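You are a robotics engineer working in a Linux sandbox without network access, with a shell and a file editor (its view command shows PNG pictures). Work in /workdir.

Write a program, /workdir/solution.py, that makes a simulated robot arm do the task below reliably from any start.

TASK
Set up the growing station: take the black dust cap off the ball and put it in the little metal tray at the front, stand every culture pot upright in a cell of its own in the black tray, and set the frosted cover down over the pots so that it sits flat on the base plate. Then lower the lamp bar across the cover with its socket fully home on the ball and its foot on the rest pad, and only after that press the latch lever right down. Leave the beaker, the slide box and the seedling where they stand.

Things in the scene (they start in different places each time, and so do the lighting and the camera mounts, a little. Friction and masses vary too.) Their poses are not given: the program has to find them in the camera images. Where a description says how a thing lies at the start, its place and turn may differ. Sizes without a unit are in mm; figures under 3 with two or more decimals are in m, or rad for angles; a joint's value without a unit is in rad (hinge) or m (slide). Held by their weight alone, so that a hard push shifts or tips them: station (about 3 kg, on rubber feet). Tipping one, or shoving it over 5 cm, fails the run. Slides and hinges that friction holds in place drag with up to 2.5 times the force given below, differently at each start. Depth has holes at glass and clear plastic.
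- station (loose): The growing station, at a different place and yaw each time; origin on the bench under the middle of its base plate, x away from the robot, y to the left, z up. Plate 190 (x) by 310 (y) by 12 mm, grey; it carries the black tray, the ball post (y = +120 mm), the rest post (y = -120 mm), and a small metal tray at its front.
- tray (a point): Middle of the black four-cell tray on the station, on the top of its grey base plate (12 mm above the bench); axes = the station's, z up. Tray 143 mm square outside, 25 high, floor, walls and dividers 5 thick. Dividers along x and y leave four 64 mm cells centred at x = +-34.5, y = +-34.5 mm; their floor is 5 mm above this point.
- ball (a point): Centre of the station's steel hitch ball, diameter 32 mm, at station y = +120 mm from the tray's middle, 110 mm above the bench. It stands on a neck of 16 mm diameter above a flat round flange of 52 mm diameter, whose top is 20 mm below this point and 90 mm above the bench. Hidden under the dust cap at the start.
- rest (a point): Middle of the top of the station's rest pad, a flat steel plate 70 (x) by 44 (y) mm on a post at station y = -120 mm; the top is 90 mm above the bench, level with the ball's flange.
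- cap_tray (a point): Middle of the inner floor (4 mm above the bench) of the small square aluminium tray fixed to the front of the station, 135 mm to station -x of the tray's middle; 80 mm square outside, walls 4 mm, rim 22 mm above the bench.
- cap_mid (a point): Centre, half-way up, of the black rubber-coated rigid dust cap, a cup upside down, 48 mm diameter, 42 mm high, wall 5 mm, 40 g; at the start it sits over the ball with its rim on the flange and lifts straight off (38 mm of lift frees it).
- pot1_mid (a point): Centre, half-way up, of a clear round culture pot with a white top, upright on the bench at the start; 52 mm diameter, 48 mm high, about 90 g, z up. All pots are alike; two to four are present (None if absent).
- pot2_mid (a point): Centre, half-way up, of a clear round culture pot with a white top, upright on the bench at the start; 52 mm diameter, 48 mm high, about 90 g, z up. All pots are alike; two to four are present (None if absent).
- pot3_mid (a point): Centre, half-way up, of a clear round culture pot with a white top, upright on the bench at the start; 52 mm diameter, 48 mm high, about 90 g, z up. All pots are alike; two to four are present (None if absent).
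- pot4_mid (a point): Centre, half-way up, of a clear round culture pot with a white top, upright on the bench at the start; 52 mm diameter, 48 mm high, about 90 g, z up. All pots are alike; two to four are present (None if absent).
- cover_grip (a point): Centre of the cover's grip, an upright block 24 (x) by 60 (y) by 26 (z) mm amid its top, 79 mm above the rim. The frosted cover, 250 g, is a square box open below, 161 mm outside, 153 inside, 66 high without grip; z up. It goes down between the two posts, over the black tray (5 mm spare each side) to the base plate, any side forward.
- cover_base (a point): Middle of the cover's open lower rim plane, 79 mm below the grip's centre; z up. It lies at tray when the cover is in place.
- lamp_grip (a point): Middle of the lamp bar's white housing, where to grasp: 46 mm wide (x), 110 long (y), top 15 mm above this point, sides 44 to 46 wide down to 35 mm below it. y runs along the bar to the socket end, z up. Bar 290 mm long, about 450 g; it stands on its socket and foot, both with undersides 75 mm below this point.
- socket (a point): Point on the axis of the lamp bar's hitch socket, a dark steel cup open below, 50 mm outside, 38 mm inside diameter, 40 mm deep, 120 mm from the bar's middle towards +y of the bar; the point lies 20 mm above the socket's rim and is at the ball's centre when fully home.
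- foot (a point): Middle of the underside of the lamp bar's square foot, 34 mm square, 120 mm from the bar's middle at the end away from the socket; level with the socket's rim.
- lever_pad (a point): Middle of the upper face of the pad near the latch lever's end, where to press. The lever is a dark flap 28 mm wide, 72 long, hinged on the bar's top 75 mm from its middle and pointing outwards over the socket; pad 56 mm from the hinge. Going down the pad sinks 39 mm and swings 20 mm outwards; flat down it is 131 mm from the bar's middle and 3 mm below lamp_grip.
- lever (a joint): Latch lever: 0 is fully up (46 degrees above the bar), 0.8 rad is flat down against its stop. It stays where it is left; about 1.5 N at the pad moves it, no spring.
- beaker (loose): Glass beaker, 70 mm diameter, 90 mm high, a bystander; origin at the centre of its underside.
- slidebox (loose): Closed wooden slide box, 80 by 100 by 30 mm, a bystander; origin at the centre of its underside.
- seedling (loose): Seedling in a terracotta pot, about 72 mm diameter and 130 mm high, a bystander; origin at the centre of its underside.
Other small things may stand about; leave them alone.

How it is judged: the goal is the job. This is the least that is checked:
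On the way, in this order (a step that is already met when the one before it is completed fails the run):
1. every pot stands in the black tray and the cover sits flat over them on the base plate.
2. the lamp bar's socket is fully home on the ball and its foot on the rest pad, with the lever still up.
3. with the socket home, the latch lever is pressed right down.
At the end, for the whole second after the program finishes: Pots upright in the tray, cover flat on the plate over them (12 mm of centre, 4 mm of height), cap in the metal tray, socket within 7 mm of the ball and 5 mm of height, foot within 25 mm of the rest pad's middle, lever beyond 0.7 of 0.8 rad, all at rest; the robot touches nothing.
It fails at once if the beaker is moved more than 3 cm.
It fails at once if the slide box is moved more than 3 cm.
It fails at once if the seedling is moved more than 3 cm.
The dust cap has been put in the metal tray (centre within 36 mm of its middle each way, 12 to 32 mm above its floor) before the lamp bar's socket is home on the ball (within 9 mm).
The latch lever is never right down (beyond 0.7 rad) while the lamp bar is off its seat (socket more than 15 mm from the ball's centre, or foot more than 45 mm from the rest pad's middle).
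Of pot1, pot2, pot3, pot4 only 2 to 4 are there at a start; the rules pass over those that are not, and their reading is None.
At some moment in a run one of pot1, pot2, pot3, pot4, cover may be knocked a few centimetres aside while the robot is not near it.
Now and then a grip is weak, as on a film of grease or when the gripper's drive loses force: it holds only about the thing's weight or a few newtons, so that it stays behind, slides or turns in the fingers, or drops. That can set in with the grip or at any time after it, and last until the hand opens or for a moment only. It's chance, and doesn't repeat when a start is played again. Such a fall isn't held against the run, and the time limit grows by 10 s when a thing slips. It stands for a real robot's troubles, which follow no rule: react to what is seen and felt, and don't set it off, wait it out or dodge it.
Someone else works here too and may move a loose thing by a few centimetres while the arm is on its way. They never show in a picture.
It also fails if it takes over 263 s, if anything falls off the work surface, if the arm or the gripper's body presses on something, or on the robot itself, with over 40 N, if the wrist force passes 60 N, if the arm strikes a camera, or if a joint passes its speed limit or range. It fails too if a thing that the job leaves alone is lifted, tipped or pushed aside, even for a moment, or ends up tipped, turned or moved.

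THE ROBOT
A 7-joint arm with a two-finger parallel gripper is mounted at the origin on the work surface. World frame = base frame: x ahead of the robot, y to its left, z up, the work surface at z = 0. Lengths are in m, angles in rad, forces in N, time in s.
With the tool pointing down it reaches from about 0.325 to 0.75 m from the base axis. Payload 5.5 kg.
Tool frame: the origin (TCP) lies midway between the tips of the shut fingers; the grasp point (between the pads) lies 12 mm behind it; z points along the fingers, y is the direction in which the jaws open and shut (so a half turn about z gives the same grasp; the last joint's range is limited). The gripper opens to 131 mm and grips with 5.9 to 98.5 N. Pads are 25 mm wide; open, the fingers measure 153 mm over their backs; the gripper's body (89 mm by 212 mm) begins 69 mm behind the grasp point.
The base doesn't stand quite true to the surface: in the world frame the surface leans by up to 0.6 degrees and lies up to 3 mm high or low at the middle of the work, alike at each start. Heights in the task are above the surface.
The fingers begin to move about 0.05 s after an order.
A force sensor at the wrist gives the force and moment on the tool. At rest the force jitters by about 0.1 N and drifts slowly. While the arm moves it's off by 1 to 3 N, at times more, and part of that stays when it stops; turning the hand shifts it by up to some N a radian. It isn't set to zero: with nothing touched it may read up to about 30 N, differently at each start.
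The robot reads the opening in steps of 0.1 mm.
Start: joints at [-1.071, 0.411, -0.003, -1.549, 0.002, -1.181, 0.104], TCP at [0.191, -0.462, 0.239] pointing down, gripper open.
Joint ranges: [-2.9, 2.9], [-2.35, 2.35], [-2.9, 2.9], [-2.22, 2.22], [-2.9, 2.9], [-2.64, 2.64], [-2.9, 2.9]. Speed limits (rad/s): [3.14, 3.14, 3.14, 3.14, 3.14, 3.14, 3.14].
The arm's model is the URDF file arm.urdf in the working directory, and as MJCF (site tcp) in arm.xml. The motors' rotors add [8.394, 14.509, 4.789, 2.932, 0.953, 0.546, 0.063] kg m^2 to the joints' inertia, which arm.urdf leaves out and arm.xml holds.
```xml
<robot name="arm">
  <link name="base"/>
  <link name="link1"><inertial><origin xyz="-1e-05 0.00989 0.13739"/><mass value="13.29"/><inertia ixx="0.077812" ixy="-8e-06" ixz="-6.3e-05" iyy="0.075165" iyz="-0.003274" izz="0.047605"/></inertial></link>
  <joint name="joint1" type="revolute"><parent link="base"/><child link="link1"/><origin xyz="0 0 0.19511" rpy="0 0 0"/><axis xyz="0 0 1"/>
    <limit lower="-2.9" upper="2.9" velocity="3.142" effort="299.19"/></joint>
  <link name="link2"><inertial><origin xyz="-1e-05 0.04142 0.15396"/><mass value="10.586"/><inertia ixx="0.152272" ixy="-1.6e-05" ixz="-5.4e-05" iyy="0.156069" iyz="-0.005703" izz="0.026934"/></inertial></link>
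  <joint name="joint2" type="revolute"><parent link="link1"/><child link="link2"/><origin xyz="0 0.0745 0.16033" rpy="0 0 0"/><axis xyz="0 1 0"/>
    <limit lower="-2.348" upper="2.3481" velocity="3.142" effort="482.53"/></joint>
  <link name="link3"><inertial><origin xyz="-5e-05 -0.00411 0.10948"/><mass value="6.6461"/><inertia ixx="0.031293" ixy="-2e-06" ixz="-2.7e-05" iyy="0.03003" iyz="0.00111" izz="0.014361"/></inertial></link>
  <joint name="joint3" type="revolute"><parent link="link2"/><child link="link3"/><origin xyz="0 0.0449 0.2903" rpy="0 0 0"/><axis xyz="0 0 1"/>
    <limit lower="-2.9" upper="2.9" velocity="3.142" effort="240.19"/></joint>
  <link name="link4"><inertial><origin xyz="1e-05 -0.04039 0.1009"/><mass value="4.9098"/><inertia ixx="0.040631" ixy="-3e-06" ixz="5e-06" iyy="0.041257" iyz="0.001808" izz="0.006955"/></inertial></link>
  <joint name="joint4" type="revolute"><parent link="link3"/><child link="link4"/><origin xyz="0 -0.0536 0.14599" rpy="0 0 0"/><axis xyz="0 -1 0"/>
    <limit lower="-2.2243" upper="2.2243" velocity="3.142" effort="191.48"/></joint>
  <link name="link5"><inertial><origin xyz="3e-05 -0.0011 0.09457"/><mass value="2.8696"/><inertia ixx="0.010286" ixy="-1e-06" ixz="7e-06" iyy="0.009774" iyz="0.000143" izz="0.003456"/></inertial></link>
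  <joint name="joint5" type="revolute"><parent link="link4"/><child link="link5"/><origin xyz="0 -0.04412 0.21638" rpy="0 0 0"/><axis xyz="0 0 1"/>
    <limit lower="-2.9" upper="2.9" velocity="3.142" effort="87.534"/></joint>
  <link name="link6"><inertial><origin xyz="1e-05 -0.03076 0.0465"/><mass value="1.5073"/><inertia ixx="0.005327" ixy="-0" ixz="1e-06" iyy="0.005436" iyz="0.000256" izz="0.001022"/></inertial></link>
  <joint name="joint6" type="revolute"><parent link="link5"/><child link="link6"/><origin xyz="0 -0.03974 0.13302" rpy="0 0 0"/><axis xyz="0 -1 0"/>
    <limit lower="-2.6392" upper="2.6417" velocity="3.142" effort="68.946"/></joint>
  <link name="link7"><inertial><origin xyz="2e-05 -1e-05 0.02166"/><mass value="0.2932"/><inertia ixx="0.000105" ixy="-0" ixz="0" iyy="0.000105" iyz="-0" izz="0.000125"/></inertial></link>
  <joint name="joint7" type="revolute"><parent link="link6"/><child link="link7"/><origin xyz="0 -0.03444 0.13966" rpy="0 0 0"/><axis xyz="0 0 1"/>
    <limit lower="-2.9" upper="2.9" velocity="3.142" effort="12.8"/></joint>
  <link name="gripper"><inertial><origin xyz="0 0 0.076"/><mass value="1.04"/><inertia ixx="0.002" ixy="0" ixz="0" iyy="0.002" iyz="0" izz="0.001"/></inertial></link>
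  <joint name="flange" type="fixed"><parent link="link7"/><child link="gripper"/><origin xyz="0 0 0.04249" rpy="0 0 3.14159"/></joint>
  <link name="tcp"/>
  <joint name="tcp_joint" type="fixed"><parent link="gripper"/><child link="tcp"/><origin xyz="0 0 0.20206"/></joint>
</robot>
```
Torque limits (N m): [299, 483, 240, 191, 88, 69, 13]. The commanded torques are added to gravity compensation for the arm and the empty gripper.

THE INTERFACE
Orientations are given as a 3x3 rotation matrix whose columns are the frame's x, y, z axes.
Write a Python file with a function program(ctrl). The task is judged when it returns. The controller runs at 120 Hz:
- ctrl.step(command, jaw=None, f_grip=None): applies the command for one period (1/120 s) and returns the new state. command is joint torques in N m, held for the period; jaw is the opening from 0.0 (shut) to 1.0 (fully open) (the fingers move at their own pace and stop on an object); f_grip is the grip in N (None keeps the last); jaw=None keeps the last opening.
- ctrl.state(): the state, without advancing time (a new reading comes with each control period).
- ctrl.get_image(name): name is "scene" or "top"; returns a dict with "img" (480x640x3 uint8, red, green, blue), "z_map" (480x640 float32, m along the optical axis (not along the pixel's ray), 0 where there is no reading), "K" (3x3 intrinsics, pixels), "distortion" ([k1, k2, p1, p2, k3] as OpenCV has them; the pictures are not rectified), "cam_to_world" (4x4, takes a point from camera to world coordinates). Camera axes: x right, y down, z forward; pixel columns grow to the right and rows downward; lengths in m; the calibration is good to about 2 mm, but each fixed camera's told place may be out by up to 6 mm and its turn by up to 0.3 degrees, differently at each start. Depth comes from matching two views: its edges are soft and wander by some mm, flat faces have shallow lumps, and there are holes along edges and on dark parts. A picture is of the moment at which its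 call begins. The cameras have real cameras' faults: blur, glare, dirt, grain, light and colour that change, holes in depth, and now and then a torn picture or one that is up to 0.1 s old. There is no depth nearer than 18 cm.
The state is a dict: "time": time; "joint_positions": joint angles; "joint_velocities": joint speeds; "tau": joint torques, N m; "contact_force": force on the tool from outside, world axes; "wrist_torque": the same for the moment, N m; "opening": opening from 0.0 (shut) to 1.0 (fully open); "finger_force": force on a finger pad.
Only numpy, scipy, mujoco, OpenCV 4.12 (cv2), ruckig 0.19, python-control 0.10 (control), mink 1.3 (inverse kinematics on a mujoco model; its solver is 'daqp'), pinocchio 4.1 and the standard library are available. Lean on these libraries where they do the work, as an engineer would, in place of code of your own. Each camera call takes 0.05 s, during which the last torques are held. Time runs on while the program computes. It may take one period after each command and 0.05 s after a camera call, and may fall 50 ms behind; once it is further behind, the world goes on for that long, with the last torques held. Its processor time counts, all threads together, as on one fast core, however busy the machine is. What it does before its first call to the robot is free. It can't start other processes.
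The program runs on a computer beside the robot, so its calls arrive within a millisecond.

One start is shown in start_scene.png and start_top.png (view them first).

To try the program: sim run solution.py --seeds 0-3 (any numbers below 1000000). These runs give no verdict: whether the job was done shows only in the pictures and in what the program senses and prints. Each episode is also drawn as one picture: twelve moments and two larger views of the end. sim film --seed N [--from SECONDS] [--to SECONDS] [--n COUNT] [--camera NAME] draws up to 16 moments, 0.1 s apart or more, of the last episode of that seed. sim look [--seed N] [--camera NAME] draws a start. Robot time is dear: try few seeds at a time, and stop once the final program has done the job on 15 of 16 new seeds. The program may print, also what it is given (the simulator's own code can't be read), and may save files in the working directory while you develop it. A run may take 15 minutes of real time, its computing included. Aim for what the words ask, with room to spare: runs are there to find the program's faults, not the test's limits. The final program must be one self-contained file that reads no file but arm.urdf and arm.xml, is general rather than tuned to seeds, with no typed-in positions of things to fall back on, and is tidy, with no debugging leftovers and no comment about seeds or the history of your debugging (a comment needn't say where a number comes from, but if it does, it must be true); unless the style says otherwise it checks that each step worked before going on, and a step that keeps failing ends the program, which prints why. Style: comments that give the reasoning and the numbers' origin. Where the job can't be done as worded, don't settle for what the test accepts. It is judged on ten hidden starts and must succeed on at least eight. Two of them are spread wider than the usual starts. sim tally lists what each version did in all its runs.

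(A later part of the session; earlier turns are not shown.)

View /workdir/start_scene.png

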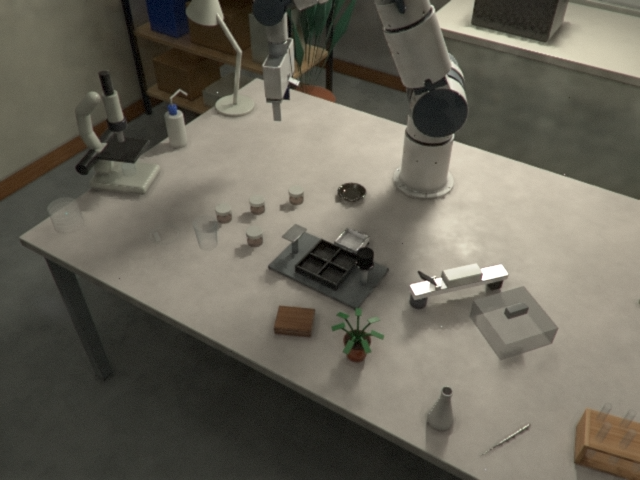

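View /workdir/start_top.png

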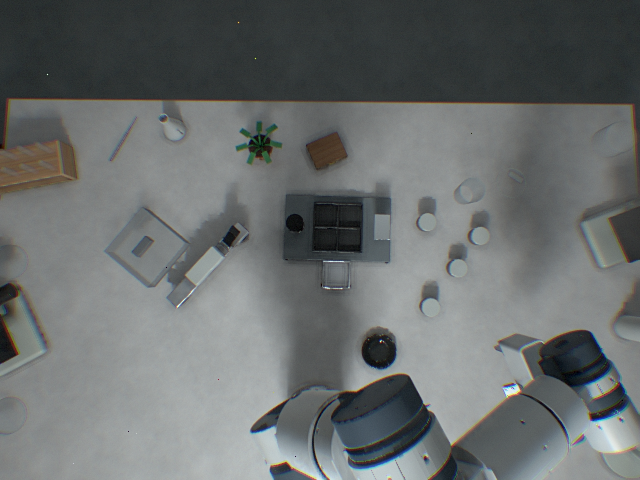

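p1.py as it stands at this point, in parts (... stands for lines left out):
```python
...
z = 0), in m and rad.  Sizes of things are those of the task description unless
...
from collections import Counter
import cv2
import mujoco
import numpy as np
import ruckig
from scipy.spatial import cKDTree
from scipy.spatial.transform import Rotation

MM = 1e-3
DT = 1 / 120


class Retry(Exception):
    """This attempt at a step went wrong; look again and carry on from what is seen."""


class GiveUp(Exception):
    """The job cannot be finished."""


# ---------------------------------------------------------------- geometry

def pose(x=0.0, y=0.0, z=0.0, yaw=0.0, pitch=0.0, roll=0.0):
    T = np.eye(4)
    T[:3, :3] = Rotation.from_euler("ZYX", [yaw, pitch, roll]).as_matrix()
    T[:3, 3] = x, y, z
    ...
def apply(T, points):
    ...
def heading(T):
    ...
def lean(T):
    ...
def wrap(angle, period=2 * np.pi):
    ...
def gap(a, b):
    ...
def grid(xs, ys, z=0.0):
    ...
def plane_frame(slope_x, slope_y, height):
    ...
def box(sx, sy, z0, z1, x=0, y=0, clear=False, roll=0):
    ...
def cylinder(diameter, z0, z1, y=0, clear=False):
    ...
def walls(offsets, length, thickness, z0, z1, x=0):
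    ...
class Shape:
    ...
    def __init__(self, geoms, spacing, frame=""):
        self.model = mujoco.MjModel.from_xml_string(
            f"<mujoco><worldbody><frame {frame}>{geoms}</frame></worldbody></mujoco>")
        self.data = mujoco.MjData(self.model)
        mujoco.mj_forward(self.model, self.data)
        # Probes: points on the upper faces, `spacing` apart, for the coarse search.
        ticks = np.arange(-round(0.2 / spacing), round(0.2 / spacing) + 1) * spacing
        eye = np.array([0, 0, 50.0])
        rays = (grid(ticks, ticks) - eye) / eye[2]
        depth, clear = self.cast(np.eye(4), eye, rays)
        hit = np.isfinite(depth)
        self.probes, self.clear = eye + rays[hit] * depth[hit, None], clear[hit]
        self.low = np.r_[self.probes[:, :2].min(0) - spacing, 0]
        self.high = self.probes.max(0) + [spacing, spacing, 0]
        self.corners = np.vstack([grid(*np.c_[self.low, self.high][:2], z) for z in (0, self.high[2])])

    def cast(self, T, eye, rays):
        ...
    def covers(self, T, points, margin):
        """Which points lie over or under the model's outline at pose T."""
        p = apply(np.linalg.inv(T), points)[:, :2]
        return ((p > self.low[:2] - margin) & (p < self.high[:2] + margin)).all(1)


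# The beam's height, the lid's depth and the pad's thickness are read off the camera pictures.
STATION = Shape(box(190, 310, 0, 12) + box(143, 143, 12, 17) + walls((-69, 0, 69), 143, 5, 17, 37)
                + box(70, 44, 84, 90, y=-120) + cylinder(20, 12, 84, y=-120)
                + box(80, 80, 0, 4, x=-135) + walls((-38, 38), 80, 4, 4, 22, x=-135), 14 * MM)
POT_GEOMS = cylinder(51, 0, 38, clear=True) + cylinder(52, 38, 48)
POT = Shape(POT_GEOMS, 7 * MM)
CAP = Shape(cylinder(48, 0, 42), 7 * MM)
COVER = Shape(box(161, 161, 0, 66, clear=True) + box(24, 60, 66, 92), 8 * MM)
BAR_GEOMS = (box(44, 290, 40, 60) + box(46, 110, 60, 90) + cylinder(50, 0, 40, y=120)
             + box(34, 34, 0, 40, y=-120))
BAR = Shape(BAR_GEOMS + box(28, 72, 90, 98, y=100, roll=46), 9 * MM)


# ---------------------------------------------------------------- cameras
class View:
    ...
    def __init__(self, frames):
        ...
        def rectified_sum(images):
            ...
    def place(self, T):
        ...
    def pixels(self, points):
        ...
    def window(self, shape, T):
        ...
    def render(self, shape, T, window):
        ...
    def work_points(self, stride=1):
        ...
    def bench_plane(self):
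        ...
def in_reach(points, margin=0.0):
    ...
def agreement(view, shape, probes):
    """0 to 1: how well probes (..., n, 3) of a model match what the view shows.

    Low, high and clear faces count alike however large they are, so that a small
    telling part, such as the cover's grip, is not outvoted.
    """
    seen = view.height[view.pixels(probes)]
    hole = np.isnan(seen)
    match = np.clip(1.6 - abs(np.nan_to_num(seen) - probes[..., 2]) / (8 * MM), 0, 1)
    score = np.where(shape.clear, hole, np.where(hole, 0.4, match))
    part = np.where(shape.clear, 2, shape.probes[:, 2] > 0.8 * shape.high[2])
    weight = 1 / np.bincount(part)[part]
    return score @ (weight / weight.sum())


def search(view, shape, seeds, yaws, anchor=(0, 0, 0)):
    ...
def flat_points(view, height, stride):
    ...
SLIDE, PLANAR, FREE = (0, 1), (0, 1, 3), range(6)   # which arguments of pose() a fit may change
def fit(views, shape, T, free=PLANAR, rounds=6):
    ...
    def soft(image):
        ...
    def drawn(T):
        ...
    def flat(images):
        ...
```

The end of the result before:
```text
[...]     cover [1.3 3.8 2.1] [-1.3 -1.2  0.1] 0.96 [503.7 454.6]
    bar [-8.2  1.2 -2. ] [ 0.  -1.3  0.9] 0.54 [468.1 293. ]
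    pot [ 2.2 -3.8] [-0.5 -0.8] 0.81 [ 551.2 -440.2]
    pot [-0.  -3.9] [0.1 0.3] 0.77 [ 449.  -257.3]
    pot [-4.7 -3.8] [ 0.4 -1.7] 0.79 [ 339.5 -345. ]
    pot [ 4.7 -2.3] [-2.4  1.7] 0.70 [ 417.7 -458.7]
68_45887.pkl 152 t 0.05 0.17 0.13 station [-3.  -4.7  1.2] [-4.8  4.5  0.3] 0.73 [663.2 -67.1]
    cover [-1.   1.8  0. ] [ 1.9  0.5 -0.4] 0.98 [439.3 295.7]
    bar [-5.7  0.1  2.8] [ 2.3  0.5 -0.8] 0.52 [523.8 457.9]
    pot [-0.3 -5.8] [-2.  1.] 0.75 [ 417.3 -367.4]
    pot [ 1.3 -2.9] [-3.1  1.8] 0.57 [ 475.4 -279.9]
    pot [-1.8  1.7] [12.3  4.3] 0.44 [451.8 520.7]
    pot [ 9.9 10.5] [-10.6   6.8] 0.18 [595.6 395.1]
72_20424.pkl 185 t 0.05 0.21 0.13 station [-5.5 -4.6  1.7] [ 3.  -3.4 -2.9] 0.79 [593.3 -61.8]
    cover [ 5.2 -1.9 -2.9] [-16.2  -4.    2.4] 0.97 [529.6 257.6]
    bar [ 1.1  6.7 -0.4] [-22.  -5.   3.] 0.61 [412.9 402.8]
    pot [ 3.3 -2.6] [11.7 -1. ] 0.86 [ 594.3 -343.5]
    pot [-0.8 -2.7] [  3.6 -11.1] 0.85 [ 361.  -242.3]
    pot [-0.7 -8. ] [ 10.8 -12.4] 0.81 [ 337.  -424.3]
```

```bash
cd /workdir; python3 - <<'E'
s=open('p1.py').read()
s=s.replace('''        # Probes: points on the upper faces, `spacing` apart, for the coarse search.
        ticks = np.arange(-round(0.2 / spacing), round(0.2 / spacing) + 1) * spacing
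        eye = np.array([0, 0, 50.0])
        rays = (grid(ticks, ticks) - eye) / eye[2]
        depth, clear = self.cast(np.eye(4), eye, rays)
        hit = np.isfinite(depth)
        self.probes, self.clear = eye + rays[hit] * depth[hit, None], clear[hit]
        self.low = np.r_[self.probes[:, :2].min(0) - spacing, 0]
        self.high = self.probes.max(0) + [spacing, spacing, 0]
''','''        # Probes for the coarse search: points on the upper faces, `spacing` mm apart
        # and 4 mm inside any step, where the cameras blur.
        ticks = np.arange(-90, 91) * 2 * MM
        eye = np.array([0, 0, 50.0])
        rays = (grid(ticks, ticks) - eye) / eye[2]
        depth, clear = self.cast(np.eye(4), eye, rays)
        hit = np.isfinite(depth)
        top = eye + rays * np.where(hit, depth, 51)[:, None]
        steps = cv2.morphologyEx(top[:, 2].reshape(181, 181), cv2.MORPH_GRADIENT, np.ones((5, 5)))
        chosen = np.zeros((181, 181), bool)
        stride = spacing // 2
        chosen[90 % stride::stride, 90 % stride::stride] = True
        chosen = (chosen & (steps < 12 * MM)).ravel() & hit
        self.probes, self.clear = top[chosen], clear[chosen]
        self.low, self.high = np.r_[top[hit, :2].min(0), 0], top[hit].max(0)
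''')
s=s.replace(", 14 * MM)",", 14)").replace(", 7 * MM)",", 6)").replace("92), 8 * MM)","92), 6)").replace(", 9 * MM)",", 8)")
s=s.replace('''shape.probes[:, 2] > 0.8 * shape.high[2])
    weight = 1 / np.bincount(part)[part]
    return score @ (weight / weight.sum())''','''shape.probes[:, 2] > 0.7 * shape.high[2])
    weight = 1 / np.bincount(part)[part]
    return score @ (weight / weight.sum())''')
open('p1.py','w').write(s)
E
cat > p2.py <<'E'


class Eyes:
    """The two fixed cameras, with their told poses corrected."""

    FRAMES = {"top": 7, "scene": 4}

    def __init__(self, arm):
        self.arm, self.poses = arm, {}

    def grab(self, name, frames):
        self.arm.relax()
        return View([self.arm.ctrl.get_image(name) for _ in range(frames)])

    def look(self, name, frames=None):
        return self.grab(name, frames or self.FRAMES[name]).place(self.poses[name])

    def calibrate(self):
        """Level each camera on the bench, then shift both until they agree on the station.

        Their errors are independent, so the mean of the two is the best first guess.
        """
        views = {name: self.grab(name, frames) for name, frames in self.FRAMES.items()}
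        planes = {name: view.place(view.told).bench_plane() for name, view in views.items()}
        self.arm.set_bench(plane_frame(*np.mean(list(planes.values()), 0)))
        for name, view in views.items():
            self.poses[name] = np.linalg.inv(plane_frame(*planes[name])) @ view.told
            view.place(self.poses[name])
        top, scene = views.values()
        from_top = fit([top], STATION, find_station(top))
        shifts = np.arange(-24, 25, 3) * MM   # twice the 6 mm and 0.3 degrees that each may be out
        from_scene = search(scene, STATION, from_top[:3, 3] + grid(shifts, shifts), [heading(from_top)])
        offset = fit([scene], STATION, from_scene, SLIDE)[:3, 3] - from_top[:3, 3]
        self.poses["top"][:3, 3] += offset / 2
        self.poses["scene"][:3, 3] -= offset / 2

    def shift(self, offset):
        for T in self.poses.values():
            T[:2, 3] += offset[:2]


def score(view, shape, T):
    return agreement(view, shape, apply(T, shape.probes))


def find_station(top):
    T = search(top, STATION, flat_points(top, REST[2], 2), np.radians(np.arange(0, 360, 4)), REST)
    if T is None or score(top, STATION, T) < 0.5:
        raise Retry("the station is not to be seen")
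    return T


class Survey:
    """One look at the whole bench with the arm out of the way."""

    def __init__(self, top, scene):
        self.top, self.scene, self.views = top, scene, [top, scene]
        solid = top.work_points()
        # Glass gives no depth.  Where both cameras see a hole just under the beaker's
        # rim height, something clear stands that tall.
        cells = grid(np.arange(0.1, 0.95, 5 * MM), np.arange(-0.9, 0.9, 5 * MM), 84 * MM)
        glass = cells[~top.valid[top.pixels(cells)] & ~scene.valid[scene.pixels(cells)]]
        self.obstacles = np.vstack([solid[solid[:, 2] > 9 * MM], glass + [0, 0, 6 * MM]])

    def discs(self, shape, base):
        """Upright round things of this shape that stand on a floor at height `base`."""
        seeds, found = flat_points(self.top, base + shape.high[2], 1), []
        while len(seeds):
            T = search(self.top, shape, seeds, [0], (0, 0, shape.high[2]))
            if score(self.top, shape, T) < 0.7:
                break
            seeds = seeds[np.hypot(*(seeds[:, :2] - T[:2, 3]).T) > 40 * MM]
            # A lid ends all round; a part of some larger face does not.
            angles = np.arange(0, 2 * np.pi, 0.2)
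            ring = apply(T, np.c_[36 * MM * np.c_[np.cos(angles), np.sin(angles)], 0 * angles + shape.high[2]])
            if np.mean(self.top.height[self.top.pixels(ring)] > ring[:, 2] - 10 * MM) < 0.3:
                found.append(fit(self.views, shape, T, SLIDE))
        return found

    def is_dark(self, shape, T):
        """Is its top far darker than the bench?  Glare can hide that from one camera, hardly from both."""
        probes = apply(T, shape.probes)
        return any(np.median(v.grey[v.pixels(probes)]) < 0.45 * np.median(v.grey[v.window(shape, T)]
                                                                          .max(0)) for v in self.views)

    def find(self, shape, face, bases, turn):
        """Pose of an upright thing whose top face is `face` above one of the floors `bases`."""
        seeds = np.vstack([flat_points(self.top, base + face, 2) for base in bases])
        T = search(self.top, shape, seeds, np.radians(np.arange(0, turn, 6)), (0, 0, face))
        if T is not None:
            T = fit(self.views, shape, T)
            if score(self.top, shape, T) > 0.75:
                return T
        return None

    def others(self, shape, T):
        """Obstacle points that do not belong to the thing at T."""
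        if shape in (POT, CAP):
            return self.obstacles[np.hypot(*(self.obstacles[:, :2] - T[:2, 3]).T) > 39 * MM]
        return self.obstacles[~shape.covers(T, self.obstacles, 12 * MM)]

    def vacated(self, shape, T, now):
        """Share of the thing's picture in which the scene camera now sees past it."""
        window = now.window(shape, T)
        depth, _ = now.render(shape, T, window)
        inside = cv2.erode(np.isfinite(depth).astype(np.uint8), np.ones((3, 3))) > 0
        was_valid, was = self.scene.valid[window], self.scene.depth[window]
        past = now.valid[window] & (now.depth[window] > np.where(was_valid, was, depth) + 22 * MM)
        return past[inside].mean()


# ---------------------------------------------------------------- the arm

class Arm:
    """Torque control of the hand's pose (x, y, z, yaw, pitch, roll).

    The hand frame is the tool frame turned over, so all angles are zero-mean with the
    fingers pointing down; the jaws move along its y axis.
    """

    # Dry (N m) and viscous (N m s) joint friction, fitted to logged free moves.
    DRY = np.array([11.3, 28.0, 12.9, 8.4, 3.8, 2.15, 0.66])
    VISCOUS = np.array([5.0, 18.0, 7.0, 4.8, 1.5, 0.8, 0.36])
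    BANDWIDTH = 21.0          # rad/s; the joints are elastic and ring from about 30
    TORQUE_LIMIT = 0.6 * np.array([299, 483, 240, 191, 88, 69, 13])
    SOLVED = [0, 1, 3, 4, 5, 6]   # joint 3 stays put, which keeps the elbow up
    FLIP = np.diag([1.0, -1.0, -1.0, 1.0])
    STROKE = 131 * MM
    # From arm.xml: shoulder to wrist is 786 mm when straight (kept 6 mm short of that), the
    # wrist is 29 mm higher over the shoulder than the TCP over the base, and 52 mm to one side.
    SPAN, WRIST_RISE, SIDE = 0.780, 0.029, 0.0525

    def __init__(self, ctrl):
        self.model = mujoco.MjModel.from_xml_path("arm.xml")
        self.model.opt.gravity[:] = 0   # the robot compensates gravity itself
        self.data = mujoco.MjData(self.model)
        self.ctrl, self.state = ctrl, ctrl.state()
        self.q, self.qd = np.array(self.state["joint_positions"]), np.zeros(7)
        self.force = np.array(self.state["contact_force"])
        self.zero = self.force.copy()
        self.jaw, self.grip, self.held_width = 1.0, 30.0, None
        self.set_bench(np.eye(4))

    # -- kinematics

    def tool(self, q):
        self.data.qpos[:] = q
        mujoco.mj_forward(self.model, self.data)
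        T = np.eye(4)
        T[:3, :3], T[:3, 3] = self.data.site_xmat[0].reshape(3, 3), self.data.site_xpos[0]
        return T

    def hand(self, q=None):
        """Pose of the hand in the bench frame, as measured unless joint angles are given."""
        return np.linalg.inv(self.bench) @ self.tool(self.state["joint_positions"] if q is None else q) @ self.FLIP

    def set_bench(self, T):
        self.bench = T
        H = self.hand(self.q)
        yaw, pitch, roll = Rotation.from_matrix(H[:3, :3]).as_euler("ZYX")
        # The yaw is not wrapped: with the hand down it is joint 1 minus joint 7.
        turned = self.q[0] - self.q[6]
        self.target = np.r_[H[:3, 3], turned + wrap(yaw - turned), pitch, roll]

    def wrist_angle(self, point, yaw):
        """Angle of joint 7 with the hand down at this place and yaw."""
        return np.arctan2(point[1], point[0]) + np.arcsin(self.SIDE / np.hypot(*point[:2])) - yaw

    def nearest_yaw(self, point, yaw, period=np.pi):
        """The equivalent yaw that turns the wrist least and keeps it well inside its range."""
        options = yaw + period * np.arange(-8, 9)
        angles = self.wrist_angle(point, options)
        return options[np.argmin(abs(angles - self.q[6]) + 100 * (abs(angles) > 2.6))]

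    def ceiling(self, r):
        """Highest TCP at this distance from the base axis."""
        return np.sqrt(max(self.SPAN ** 2 + self.SIDE ** 2 - r ** 2, 0)) - self.WRIST_RISE

    def reach(self, z):
        return np.sqrt(self.SPAN ** 2 + self.SIDE ** 2 - (z + self.WRIST_RISE) ** 2)

    # -- one control period

    def send(self, torque):
        self.state = self.ctrl.step(torque, jaw=self.jaw, f_grip=self.grip)
        self.force += 0.5 * (self.state["contact_force"] - self.force)

    def servo(self, target):
        """Computed torque with friction feed-forward towards the next point of a smooth path."""
        self.target = np.array(target, float)
        goal, q, J = self.bench @ pose(*target) @ self.FLIP, self.q.copy(), np.zeros((6, 7))
        for _ in range(2):
            T = self.tool(q)
            mujoco.mj_jacSite(self.model, self.data, J[:3], J[3:], 0)
            error = np.r_[goal[:3, 3] - T[:3, 3], cv2.Rodrigues(goal[:3, :3] @ T[:3, :3].T)[0].ravel()]
            A = J[:, self.SOLVED]
            q[self.SOLVED] += np.linalg.solve(A.T @ A + 1e-5 * np.eye(6), A.T @ error)
        q = np.clip(q, *(self.model.jnt_range + [0.05, -0.05]).T)
        qd = (q - self.q) / DT
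        qd /= max(1.0, abs(qd).max() / 2.6)   # the speed limit is 3.14 rad/s
        qdd = np.clip((qd - self.qd) / DT, -8, 8)
        self.q, self.qd = self.q + qd * DT, qd

        lag, w, inertia = self.q - self.state["joint_positions"], self.BANDWIDTH, np.zeros((7, 7))
        self.data.qvel[:] = qd
        self.tool(self.state["joint_positions"])
        mujoco.mj_fullM(self.model, self.data, inertia)
        torque = inertia @ (qdd + w * w * lag + 1.7 * w * (qd - self.state["joint_velocities"]))
        # Only 90 % of the dry friction is cancelled: more would make the joints hunt.
        torque += 0.9 * self.DRY * np.clip((qd + 5 * lag) / 0.003, -1, 1) + self.VISCOUS * qd
        self.send(np.clip(torque + self.data.qfrc_bias, -self.TORQUE_LIMIT, self.TORQUE_LIMIT))

    def wait(self, seconds):
        for _ in range(round(seconds / DT)):
            self.servo(self.target)

    def relax(self):
        """Leave the arm to its joint friction, which holds it still while we look and think."""
        self.wait(0.1)
        self.send(np.zeros(7))

    # -- senses

    @property
    def opening(self):
        return self.state["opening"] * self.STROKE

    @property
    def felt(self):
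        return self.force - self.zero

    def tare(self):
        """The sensor's offset changes with every move, so it is zeroed before each contact."""
        self.wait(0.08)
        readings = []
        for _ in range(8):
            self.wait(DT)
            readings.append(self.state["contact_force"])
        self.zero = np.mean(readings, 0)

    def dropped(self):
        return self.held_width is not None and self.opening < self.held_width - 8 * MM

    # -- motions

    def move(self, point, yaw=None, pitch=0.0, roll=0.0, speed=1.0):
        """Jerk-limited move, straight in cylinder coordinates so that it goes round the base.

        Brakes and raises Retry if the load is lost or the hand runs into something.
        """
        def polar(t):
            return [np.hypot(t[0], t[1]), np.arctan2(t[1], t[0]), *t[2:]]

        planner, plan, out = ruckig.Ruckig(6, DT), ruckig.InputParameter(6), ruckig.OutputParameter(6)
        plan.current_position = polar(self.target)
        plan.target_position = polar([*point, self.target[3] if yaw is None else yaw, pitch, roll])
        limits = np.array([0.3, 1.3, 0.28, 2.0, 0.9, 0.9]) * speed
        plan.max_velocity, plan.max_acceleration, plan.max_jerk = (list(limits * k) for k in (1, 3.2, 20))
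        plan.synchronization = ruckig.Synchronization.Phase
        usual, trouble, result = self.force.copy(), None, ruckig.Result.Working
        while result == ruckig.Result.Working:
            result = planner.update(plan, out)
            out.pass_to_input(plan)
            r, angle, *rest = out.new_position
            self.servo([r * np.cos(angle), r * np.sin(angle), *rest])
            usual += 0.06 * (self.force - usual)   # follows the sensor's offset as the hand turns
            bumped = np.linalg.norm(self.force - usual) > 14
            if not trouble and (bumped or self.dropped()):
                trouble = "the hand bumped into something" if bumped else "it fell out of the hand"
                plan.control_interface = ruckig.ControlInterface.Velocity
                plan.max_acceleration, plan.max_jerk = list(limits * 6), list(limits * 150)
        if trouble:
            raise Retry(trouble)

    def move_z(self, z, speed=1.0):
        x, y, _, *angles = self.target
        self.move([x, y, min(z, self.ceiling(np.hypot(x, y)))], *angles, speed=speed)

    def travel(self, point, yaw, height, speed=1.0):
        """Rise to `height`, cross at that height or higher, and come down to `point`.

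        At long reach the arm cannot get that high, so there it climbs and sinks on a slant.
        """
        def drawn_in(p, z):
            return np.r_[p[:2] * min(1.0, self.reach(z) / np.hypot(*p[:2])), z]

        if self.target[2] < height:
            self.move_z(height, speed)
            self.move(drawn_in(self.target, height), None, *self.target[4:], speed=speed)
        end = np.r_[point[:2], min(point[2], self.ceiling(np.hypot(*point[:2])))]
        over = drawn_in(end, max(height, end[2]))
        self.move(over, yaw, speed=speed)
        if gap(over, end) > 1e-6:
            self.move([*end[:2], self.ceiling(np.hypot(*end[:2]))], speed=speed)
        self.move(end, speed=speed)

    def lower(self, z, speed, stop_force=4.0):
        """Go straight down to z; stop early and return True on meeting something."""
        self.tare()
        v = 0.0
        while self.target[2] > z + 0.05 * MM:
            if self.felt[2] > stop_force or np.hypot(*self.felt[:2]) > 2 * stop_force:
                self.wait(DT)
                return True
            if self.dropped():
                raise Retry("it fell out of the hand")
            # 0.3 m/s^2 up and down: gentle enough not to show on the force sensor.
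            v = min(v + 0.3 * DT, speed, np.sqrt(0.6 * (self.target[2] - z)))
            self.servo(self.target - np.array([0, 0, v * DT, 0, 0, 0]))
        return False

    def press(self, z, force, seconds):
        """After a touch, keep pressing down while giving way sideways, until z or a standstill.

        The damping, 1800 N s/m, is slow enough to be stable against steel.
        """
        velocity, trail = np.zeros(3), []
        for _ in range(round(seconds / DT)):
            side = self.felt[:2]
            side = side * max(0.0, 1 - 1.0 / max(np.hypot(*side), 1e-6))   # 1 N of dead band
            velocity += 0.3 * (np.r_[side, self.felt[2] - force] / 1800 - velocity)
            self.servo(self.target + np.r_[np.clip(velocity, -0.01, 0.01) * DT, 0, 0, 0])
            trail.append(self.hand()[:3, 3])
            still = len(trail) > 60 and np.linalg.norm(trail[-1] - trail[-50]) < 0.25 * MM
            if trail[-1][2] < z or self.dropped() or (still and self.felt[2] > 0.6 * force):
                break

    # -- the gripper

    def set_jaws(self, width):
        self.jaw, self.held_width = float(np.clip(width / self.STROKE, 0, 1)), None

    def settle_jaws(self):
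        """Wait until the fingers have stopped."""
        self.wait(0.12)
        for _ in range(30):
            before = self.opening
            self.wait(0.06)
            if abs(self.opening - before) < 0.25 * MM:
                break

    def ease_jaws(self, width, rate, stop=lambda: False):
        """Move the fingers at `rate` m/s instead of their own brisk pace."""
        start = self.opening
        for w in np.linspace(start, width, int(abs(width - start) / rate / DT) + 2):
            self.set_jaws(w)
            self.wait(DT)
            if stop():
                break

    def grasp(self, width, force):
        """Close gently, so that the thing slides to the middle, then squeeze."""
        self.grip = 12.0
        self.ease_jaws(width - 4 * MM, 0.08)
        self.set_jaws(0)
        self.settle_jaws()
        self.grip = force
        self.wait(0.2)
        if abs(self.opening - width) > 4 * MM:
            raise Retry(f"the fingers closed to {self.opening / MM:.0f} mm, not {width / MM:.0f}")
        self.held_width = self.opening

    def feel_middle(self, width):
        """Middle, along the jaws, of a fixed part that stands between the open fingers.

        The fingers close with their least force until one of them is stopped.  Both move
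        alike, so the part is off-centre by half the spare opening, on the side it pushes to.
        """
        opening, self.grip = self.opening, 5.9
        self.tare()
        H = self.hand()
        self.ease_jaws(width - 3 * MM, 0.03, lambda: abs(self.felt @ H[:3, 1]) > 1.5)
        side = np.sign(self.felt @ H[:3, 1])
        self.wait(0.1)
        spare = self.opening - width
        middle = apply(self.hand(), [0, side * max(spare, 0) / 2, 0])
        print("   feel", spare * 1e3, self.felt, self.state["finger_force"])
        self.set_jaws(opening)
        self.settle_jaws()
        if spare < -2 * MM:
            raise Retry("felt nothing between the fingers")
        return middle


# ---------------------------------------------------------------- the job

class Job:
    def __init__(self, ctrl):
        self.arm = Arm(ctrl)
        self.eyes = Eyes(self.arm)
        self.station = self.station_seen = self.rest_felt = None
        self.ball_felt = self.latched = False
        self.pot_count = 0

    def say(self, text):
        print(f"{self.arm.state['time']:6.1f} s  {text}")

    def run(self):
        self.arm.set_jaws(60 * MM)
        self.arm.move(self.park_place(-1), self.arm.nearest_yaw(self.park_place(-1), np.pi / 2))
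        failures, tries = 0, Counter()
        while True:
            try:
                if not self.eyes.poses:
                    self.eyes.calibrate()
                self.look()
                step = self.next_step()
                if step is None:
                    return self.say("done")
                name, action, *arguments = step
                tries[name] += 1
                if tries[name] > 5:
                    raise GiveUp(f"'{name}' keeps failing")
                self.say(name)
                action(*arguments)
            except Retry as reason:
                self.say(f"  {reason}")
                failures += 1
                if failures > 12:
                    raise GiveUp("too much has gone wrong")
            self.park()

    # -- looking

    @staticmethod
    def park_place(side):
        """Abreast of the base the arm hides nothing of the work from either camera."""
        return np.array([0.02, side * 0.37, 0.23])

    def park(self):
        arm, place = self.arm, self.park_place(1 if self.pots_done else -1)
        if gap(arm.target, place) > 5 * MM:
            height = self.clear_height(place, 60 * MM, self.survey.obstacles)
            arm.travel(place, arm.target[3] + arm.wrist_angle(place, arm.target[3]) - 0.5 * arm.q[6], height)

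    def look(self):
        self.survey = Survey(self.eyes.look("top"), self.eyes.look("scene"))
        seen = fit(self.survey.views, STATION, find_station(self.survey.top))
        if self.station is not None:
            print("   station", (seen - self.station_seen)[:2, 3] * 1e3, np.degrees(wrap(heading(seen) - heading(self.station_seen))))
        if self.station is None or max(gap(apply(seen, p), apply(self.station_seen, p)) for p in (BALL, REST)) > 6 * MM:
            self.station = self.station_seen = seen
            self.rest_felt, self.ball_felt = None, False

    def on_station(self, T):
        """Position of a thing in the station's frame."""
        return apply(np.linalg.inv(self.station), T[:3, 3])

    def next_step(self):
        survey, S = self.survey, self.station
        bar = survey.find(BAR, 90 * MM, (0, REST[2]), 360)
        cover = survey.find(COVER, 92 * MM, (0, PLATE), 180)
        covered = cover is not None and gap(cover[:, 3], S[:, 3]) < 8 * MM
        if bar is not None and bar[2, 3] > 0.05:
            print("   bar", self.on_station(bar) * 1e3, np.degrees(wrap(heading(bar) - heading(S))))
            return None if self.latched else ("press the lever", self.press_lever, bar)
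        if self.rest_felt is None:
            return "feel for the rest pad", self.feel_rest
        caps = [T for base in (4 * MM, REST[2]) for T in survey.discs(CAP, base)]
        for T in caps:
            print("   cap", self.on_station(T) * 1e3, survey.is_dark(CAP, T))
        caps = [T for T in caps if gap(self.on_station(T), BALL) < 15 * MM]
        if caps:
            return "move the cap", self.move_cap, caps[0]
        if not self.ball_felt:
            return "feel for the ball", self.feel_ball
        if not covered:
            placed = [T for T in survey.discs(POT, CELL_FLOOR) if abs(self.on_station(T)[:2]).max() < 45 * MM]
            loose = [T for T in survey.discs(POT, 0) if gap(self.on_station(T), CAP_TRAY) > 40 * MM]
            print("   placed", [(self.on_station(T)[:2] * 1e3).round(1) for T in placed], len(loose))
            self.pot_count = max(self.pot_count, len(placed) + len(loose))
            self.pots_done = len(loose) <= 1
            if loose:
                return f"put pot {len(placed) + 1} in", self.move_pot, loose, placed
            if len(placed) < self.pot_count:
                raise Retry("a pot is missing")
            if cover is None:
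                raise Retry("no cover")
            return "put the cover on", self.move_cover, cover
        print("   cover", self.on_station(cover) * 1e3, np.degrees(wrap(heading(cover) - heading(S), np.pi / 2)))
        if bar is None:
            raise Retry("no bar")
        return "put the lamp bar on", self.move_bar, bar

    pots_done = False

    # -- getting about

    def clear_height(self, goal, radius, obstacles):
        """Height that clears everything within `radius` of the way from here to `goal`."""
        ends = np.array([self.arm.target[:2], goal[:2]])
        r, angle = (np.linspace(*a, 60) for a in (np.hypot(*ends.T), np.arctan2(ends[:, 1], ends[:, 0])))
        distance, _ = cKDTree(np.c_[r * np.cos(angle), r * np.sin(angle)]).query(
            obstacles[:, :2], distance_upper_bound=0.2)
        under_load = obstacles[distance < radius, 2].max(initial=0)
        under_body = obstacles[distance < 0.125, 2].max(initial=0) - BODY_RISE
        return max(under_load, under_body) + 20 * MM

    def go(self, point, yaw):
        self.arm.travel(point, yaw, self.clear_height(point, 65 * MM, self.survey.obstacles))

    def room(self, point, yaw, opening, obstacles):
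        """Least horizontal distance from fingers and body to anything tall enough to be hit."""
        near = obstacles[np.hypot(*(obstacles[:, :2] - point[:2]).T) < 0.17]
        x, y, z = apply(np.linalg.inv(pose(*point, yaw)), near).T

        def to_box(dx, dy):
            return np.hypot(np.maximum(dx, 0), np.maximum(dy, 0)) + np.minimum(np.maximum(dx, dy), 0)

        fingers = to_box(abs(x) - 12.5 * MM, abs(y) - opening / 2 - 11 * MM)[z > -8 * MM]
        body = to_box(abs(x) - 45 * MM, abs(y) - 106 * MM)[z > BODY_RISE - 5 * MM]
        return min(fingers.min(initial=1), body.min(initial=1))

    def roomiest_yaw(self, point, opening, obstacles):
        """(room, yaw) for a grasp of a round thing; 30 mm of room is plenty, then turn least."""
        yaws = [self.arm.nearest_yaw(point, yaw) for yaw in np.radians(np.arange(0, 180, 10))]
        return max((min(self.room(point, yaw, opening, obstacles), 30 * MM)
                    - 1 * MM * abs(self.arm.wrist_angle(point, yaw)), yaw) for yaw in yaws)

    # -- finding the station by touch

    def feel_rest(self):
        """Touch the rest pad's top and ends: the cameras alone may be 10 mm out."""
        arm, pad = self.arm, apply(self.station, REST)
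        arm.set_jaws(0)
        self.go(pad + [0, 0, 14 * MM], arm.nearest_yaw(pad, heading(self.station) + np.pi / 2))
        if not arm.lower(pad[2] - 14 * MM, 0.012, 3.0):
            raise Retry("the rest pad is not where it was seen")
        arm.set_bench(arm.bench @ pose(z=arm.hand()[2, 3] - pad[2]))
        arm.move_z(pad[2] + 6 * MM)
        arm.set_jaws(102 * MM)
        arm.settle_jaws()
        if arm.lower(pad[2] - 10 * MM, 0.03):
            raise Retry("a finger landed on the rest pad")
        middle = arm.feel_middle(70 * MM)
        arm.move_z(pad[2] + 25 * MM)
        across = self.station[:3, 0]
        self.correct(across * ((middle - pad) @ across))
        self.rest_felt = apply(self.station, REST)
        print("   bench", arm.bench[2] * 1e3)

    def feel_ball(self):
        """Pinch the ball both ways; with the rest pad that fixes the station to about 0.5 mm."""
        arm, ball = self.arm, apply(self.station, BALL)
        arm.set_jaws(62 * MM)
        yaw = arm.nearest_yaw(ball, heading(self.station), np.pi / 2)
        self.go(ball + [0, 0, 24 * MM], yaw)
        if arm.lower(ball[2] - 10 * MM, 0.04):
            raise Retry("a finger landed on the ball")
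        middle = arm.feel_middle(32 * MM)
        arm.set_jaws(56 * MM)
        arm.move(middle, yaw + np.copysign(np.pi / 2, arm.q[6]))
        middle = arm.feel_middle(32 * MM)
        arm.move_z(ball[2] + 35 * MM)
        along = middle - self.rest_felt
        felt = pose(*middle[:2], 0, np.arctan2(along[1], along[0]) - np.pi / 2) @ pose(y=-BALL[1])
        print("   yaw", np.degrees(wrap(heading(felt) - heading(self.station))))
        self.correct(felt[:3, 3] - self.station[:3, 3])
        self.station, self.ball_felt = felt, True

    def correct(self, offset):
        """Shift the cameras, and what they saw, onto what was felt."""
        print("   correct", offset * 1e3)
        self.eyes.shift(offset)
        self.station, self.station_seen = (pose(*offset[:2]) @ T for T in (self.station, self.station_seen))

    # -- picking and placing

    def pick(self, shape, T, yaw, tips, top, width, force, spare=26 * MM):
        """Grasp the thing at T with the fingertips `tips` above its underside; `top` is the grip's top."""
        arm, point = self.arm, apply(T, [0, 0, tips])
        arm.set_jaws(width + spare)
        # From 55 mm up the fingers do not yet hide it from the scene camera.
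        self.go(point + [0, 0, top - tips + 55 * MM], yaw)
        vacated = self.survey.vacated(shape, T, self.eyes.look("scene", 2))
        print("   vacated", vacated)
        if vacated > 0.04:
            raise Retry("it has been moved")
        arm.move_z(point[2] + top - tips + 10 * MM)
        if arm.lower(point[2], 0.04):
            raise Retry("a finger landed on something")
        arm.grasp(width, force)
        print("   grasp", arm.opening * 1e3, arm.state["finger_force"], arm.felt)

    def place(self, shape, T, goal, yaw, tips, radius, entry, spare=14 * MM):
        """Carry the held thing from T so that its underside's middle comes to `goal`.

        `entry` is how far above the goal it can first touch something.
        """
        arm, point = self.arm, goal + [0, 0, tips]
        height = self.clear_height(goal, radius, self.survey.others(shape, T)) + tips
        arm.travel(point + [0, 0, entry + 7 * MM], yaw, max(height, arm.target[2] + 25 * MM), 0.75)
        touched = arm.lower(point[2] - 5 * MM, 0.02)
        print("   touch", touched, (arm.hand()[:3, 3] - point) * 1e3, arm.felt)
        if arm.hand()[2, 3] > point[2] + 3 * MM:
            arm.press(point[2] + 1 * MM, 8.0, 10.0)
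            print("   press", (arm.hand()[:3, 3] - point) * 1e3, arm.felt)
        arm.ease_jaws(arm.opening + spare, 0.06)
        arm.wait(0.15)
        arm.move_z(goal[2] + shape.high[2] + 25 * MM)

    def move_cap(self, T):
        yaw = self.arm.nearest_yaw(T[:3, 3], heading(self.station) + np.pi / 2)
        self.pick(CAP, T, yaw, 18 * MM, 42 * MM, 48 * MM, 30)
        self.place(CAP, T, apply(self.station, CAP_TRAY), yaw, 18 * MM, 50 * MM, 18 * MM, 10 * MM)

    def move_pot(self, loose, placed):
        grasps = [self.roomiest_yaw(apply(T, [0, 0, 24 * MM]), 76 * MM, self.survey.others(POT, T)) for T in loose]
        (room, yaw), T = max(zip(grasps, loose), key=lambda pair: pair[0][0])
        print("   room", room)
        cell = next(c for c in CELLS if all(gap(self.on_station(P), c) > 30 * MM for P in placed))
        self.pick(POT, T, yaw, 24 * MM, 48 * MM, 52 * MM, 35)
        goal = apply(self.station, cell)
        # Jaws along the tray's diagonal pass between the neighbours and keep the body off the ball.
        yaw = self.arm.nearest_yaw(goal, heading(self.station) + np.arctan2(cell[1], cell[0]) + np.pi / 2)
        self.place(POT, T, goal, yaw, 24 * MM, 55 * MM, 20 * MM)

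    def move_cover(self, T):
        self.pick(COVER, T, self.arm.nearest_yaw(T[:3, 3], heading(T) + np.pi / 2), 70 * MM, 92 * MM, 24 * MM, 60, 36 * MM)
        goal = apply(self.station, [0, 0, PLATE])
        yaw = self.arm.nearest_yaw(goal, heading(self.station), np.pi / 2)
        self.place(COVER, T, goal, yaw, 70 * MM, 125 * MM, 25 * MM, 24 * MM)

    def move_bar(self, T):
        goal = apply(self.station, [0, 0, REST[2]])
        turn = wrap(heading(self.station) - heading(T))
        options = [(heading(T) + np.pi / 2 + k * np.pi, turn + m * 2 * np.pi) for k in range(-3, 3) for m in (-1, 0, 1)]
        yaw, turn = min(options, key=lambda o: max(abs(self.arm.wrist_angle(T[:3, 3], o[0])),
                                                   abs(self.arm.wrist_angle(goal, sum(o)))))
        self.pick(BAR, T, yaw, 62 * MM, 90 * MM, 46 * MM, 90, 30 * MM)
        self.place(BAR, T, goal, yaw + turn, 62 * MM, 160 * MM, 36 * MM, 24 * MM)

    def press_lever(self, bar):
        """Follow the pad's arc with the outer edge of the shut fingers, then feel for the stop."""
        arm = self.arm

        def tips(angle):
            """TCP for a lever angle; the pad's face is 4 mm off the hinge's line, 72 mm up when flat."""
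            rise = 0.8 - angle
            y = 75 * MM + 56 * MM * np.cos(rise) - 4 * MM * np.sin(rise)
            z = 68 * MM + 56 * MM * np.sin(rise) + 4 * MM * np.cos(rise)
            return apply(self.station, [0, y - 12.5 * MM, REST[2] + z])

        arm.set_jaws(0)
        arm.grip = 40
        self.go(tips(0) + [0, 0, 6 * MM], arm.nearest_yaw(tips(0), heading(self.station) + np.pi / 2))
        arm.lower(tips(0)[2], 0.02)
        for angle in np.linspace(0, 0.9, round(2.6 / DT)):
            arm.servo([*tips(angle), *arm.target[3:]])
            if arm.felt[2] > 9:
                break
        arm.press(tips(0.9)[2], 9.0, 0.6)
        short = arm.hand()[2, 3] - tips(0.8)[2]
        print("   lever", short * 1e3, arm.felt)
        arm.move_z(tips(0)[2])
        self.latched = abs(short) < 2.5 * MM


def program(ctrl):
    job = Job(ctrl)
    try:
        job.run()
    except GiveUp as reason:
        job.say(f"stopped: {reason}")
E
python3 - <<'E'
s=open('/workdir/p1.py').read()
s=s.replace('''DT = 1 / 120
''','''DT = 1 / 120

# Places in the station's frame.
PLATE, CELL_FLOOR = 12 * MM, 17 * MM
BALL = np.array([0, 120, 110]) * MM
REST = np.array([0, -120, 90]) * MM
CAP_TRAY = np.array([-135, 0, 4]) * MM
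# Cells in the order of filling: those far from the rest pad's side first.
CELLS = np.array([[34.5, 34.5, 17], [-34.5, 34.5, 17], [34.5, -34.5, 17], [-34.5, -34.5, 17]]) * MM
BODY_RISE = 72 * MM   # fingertips to gripper body, 81 mm, less the finger carriages under it
''')
open('/workdir/solution.py','w').write(s+open('/workdir/p2.py').read())
E
cat > dev.py <<'E'
import numpy as np,pickle,os,time,zlib,traceback
np.set_printoptions(precision=2,suppress=True)
NS={};exec(compile(open('solution.py').read(),'solution.py','exec'),NS)
class W:
    def __init__(s,c): s.c=c;s.log=[];s.hook=None
    def state(s): return s.c.state()
    def get_image(s,n): return s.c.get_image(n)
    def step(s,u,jaw=None,f_grip=None):
        if s.hook: jaw,f_grip=s.hook(jaw,f_grip)
        r=s.c.step(u,jaw=jaw,f_grip=f_grip);a=s.job.arm
        s.log.append(np.r_[r['time'],a.target,r['joint_positions'],a.q,r['contact_force'],r['wrist_torque'],r['opening'],r['finger_force'],jaw,f_grip,a.held_width or 0]);return r
def program(ctrl,hook=None):
    w=W(ctrl);job=w.job=NS['Job'](w);tag='data/r%05d'%(abs(ctrl.state()['contact_force'][0])*1e4%1e5);print(tag)
    if hook: w.hook=hook(job,NS)
    views=[];look=job.eyes.look
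    def lk(name,*a):
        v=look(name,*a);views.append((job.arm.state['time'],name,a,v.K,job.eyes.poses[name].copy(),v.depth*v.valid,v.grey,job.station));return v
    job.eyes.look=lk
    try: job.run()
    except Exception: traceback.print_exc()
    finally:
        np.save(tag,np.array(w.log))
        for i,(t,n,a,K,T,d,g,S) in enumerate(views): views[i]=(t,n,a,K,T,(d*1e4).astype(np.uint16),(g/g.max()*255).astype(np.uint8),S)
        pickle.dump(views[-66:],open(tag+'.pkl','wb'))
E
time sim run dev.py --seeds 0
```

```text
seed 0: ran (160.72 s, 5.99 s of it while the program computed)
  peaks (forces smoothed over 0.04 s; joint_speed as a share of its limit): {'wrist_N': 15.39, 'joint_speed': 0.72}; upsets: ['pot2 knocked at 46.3 s']
  printed:
    Traceback (most recent call last):
      File "solution.py", line 702, in run
        self.look()
        ~~~~~~~~~^^
      File "solution.py", line 734, in look
        seen = fit(self.survey.views, STATION, find_station(self.survey.top))
                                               ~~~~~~~~~~~~^^^^^^^^^^^^^^^^^
      File "solution.py", line 345, in find_station
        raise Retry("the station is not to be seen")
    Retry: the station is not to be seen
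    
    During handling of the above exception, another exception occurred:
    
    Traceback (most recent call last):
      File "/workdir/dev.py", line 19, in program
        try: job.run()
             ~~~~~~~^^
      File "solution.py", line 716, in run
        raise GiveUp("too much has gone wrong")
    GiveUp: too much has gone wrong
    data/r31217
       2.5 s  feel for the rest pad
       feel 1.9580701754386003 [ 6.74 -3.34 -5.91] 3.793157637119293
       correct [ 2.04 -0.41  0.  ]
       bench [ -3.14  -5.16 999.98   1.19]
       station [-0.37  0.08] 0.05757374304578258
       cap [ -39.53 -312.46    4.  ] False
       cap [-120.63 -245.67    4.  ] False
       cap [ -96.38 -429.12    4.  ] False
       cap [-165.89 -108.26    4.  ] False
       cap [ -1.89 118.46  90.  ] True
      12.9 s  move the cap
       vacated 0.01444043321299639
       grasp 47.03009916094585 29.999517640658652 [-0.06 -0.25 -0.33]
       touch True [ 0.06  0.59 16.71] [-0.62  0.37  4.46]
       press [ 0.12  0.4  16.25] [-1.21  1.02  7.31]
       station [-14.79  -8.24] 2.3238564841451415
      25.3 s  feel for the rest pad
       feel -0.16131197559114685 [ 0.54 -0.15 -0.39] 5.8995044231414795
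       correct [ 0. -0.  0.]
       bench [ -3.14  -5.16 999.98   1.17]
       station [-0.25 -0.32] 0.031181577442588784
       cap [ -38.75 -300.59    4.  ] False
       cap [-117.37 -230.91    4.  ] False
       cap [-100.23 -414.55    4.  ] False
       cap [-157.    -91.06    4.  ] False
       cap [-128.94    1.62    4.  ] True
      35.3 s  feel for the ball
       feel -0.007421815408081844 [-0.11 -5.29 -0.9 ] 2.62311615049839
       feel -0.6129595728451565 [-3.1   0.99  2.78] 5.899970456957817
       yaw 0.013722109809753783
       correct [-0.37 -2.15 -0.  ]
       station [-0.1   0.39] -0.03308566379917437
       cap [ -38.57 -300.8     4.  ] False
       cap [-117.3  -230.01    4.  ] False
       cap [-100.12 -413.95    4.  ] False
       cap [-225.19  -92.28    4.  ] False
       cap [-128.81    1.63    4.  ] True
       placed [] 4
      46.9 s  put pot 1 in
       room 0.029966582705561056
       vacated 0.0
       grasp 51.470709382151036 34.99954640865326 [-0.17 -0.04  0.14]
       touch True [-0.08  0.1   0.08] [-1.41  0.72  9.85]
       station [-0.03  0.35] -0.027685404222678525
       cap [-117.44 -230.96    4.  ] False
       cap [-100.05 -414.51    4.  ] False
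       cap [-227.83  -92.1     4.  ] False
       cap [-128.67    1.7     4.  ] True
       placed [array([35.2, 33.5])] 3
      59.8 s  put pot 2 in
       room 0.029936241031459084
       vacated 0.0
       grasp 51.470709382151036 34.9993622303009 [-0.05 -0.18  0.19]
       touch True [-0.13  0.38  1.49] [-1.85  1.47 10.39]
       station [-0.21 -0.43] 0.09566440390309054
       cap [-117.42 -230.6     4.  ] False
       cap [ -99.35 -414.65    4.  ] False
       cap [-128.7     1.72    4.  ] True
       placed [array([34.9, 32.7]), array([-38. ,  32.7])] 2
      72.6 s  put pot 3 in
       room 0.02993465704987601
       vacated 0.0
       grasp 51.470709382151036 35.00027239322662 [-0.6   0.13  0.04]
       touch True [-0.01  0.03  0.24] [-1.07  1.82  9.15]
       station [ 0.06 -0.24] 0.059803407977362985
       cap [-117.6  -230.53    4.  ] False
       cap [-128.86    1.31    4.  ] True
       placed [array([-38.3,  33. ]), array([35.9, 32.2]), array([ 34.5, -33.4])] 1
      85.8 s  put pot 4 in
       room 0.02968364416895752
       vacated 0.0
       grasp 51.470709382151036 34.99675691127777 [-0.01  0.3  -0.32]
       touch True [0.06 0.46 0.31] [-1.9   1.42 11.71]
       station [0.15 0.63] -0.16764948882469677
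       cap [-128.92    1.83    4.  ] True
       placed [array([36.1, 32.2]), array([-37.5,  32.3]), array([-35.1, -32.2]), array([ 34. , -32.9])] 0
      98.9 s  put the cover on
       vacated 0.0
       grasp 23.716895499618612 59.966649413108826 [-0.33  0.35 -0.17]
       touch True [-0.11  1.14  1.53] [-2.66  1.7  10.83]
       station [-4.81 -0.86] 2.7453476585048966
     112.8 s  feel for the rest pad
       feel 0.7469946605644512 [-5.92  1.32  2.82] 5.8982545137405396
       correct [-1.32  0.15 -0.  ]
       bench [ -3.14  -5.16 999.98   1.18]
       station [0.34 0.35] -0.08185773496581684
       cap [-123.95    8.92    4.  ] True
     124.8 s  feel for the ball
       feel -0.8148054919908456 [-0.07  1.23 -0.08] 5.90053179737879
       feel 20.78270785659802 [ 7.59 -1.   -5.87] 3.89078825712204
       yaw -2.684931913337922
       correct [5.87 1.12 0.  ]
       station [-0.03  0.34] -0.007255282521532881
       cap [-124.36    2.7     4.  ] True
       cover [ 3.91  2.99 12.  ] -0.016159142443305945
     135.2 s  put the lamp bar on
       vacated 0.001212856276531231
       grasp 45.718100686498865 89.46154539536235 [ 0.15 -1.75  0.89]
       touch True [0.61 1.62 1.86] [1.69 2.8  3.96]
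     150.0 s    the station is not to be seen
     150.7 s    the station is not to be seen
     151.5 s    the station is not to be seen
     152.3 s    the station is not to be seen
     153.0 s    the station is not to be seen
     153.8 s    the station is not to be seen
     154.6 s    the station is not to be seen
     155.3 s    the station is not to be seen
     156.1 s    the station is not to be seen
     156.9 s    the station is not to be seen
     157.6 s    the station is not to be seen
     158.4 s    the station is not to be seen
     159.2 s    the station is not to be seen
seed 0 drawn, picture: /workdir/pics/film_17_0.png
1 run

real	4m27.112s
user	0m0.020s
sys	0m0.008s
```

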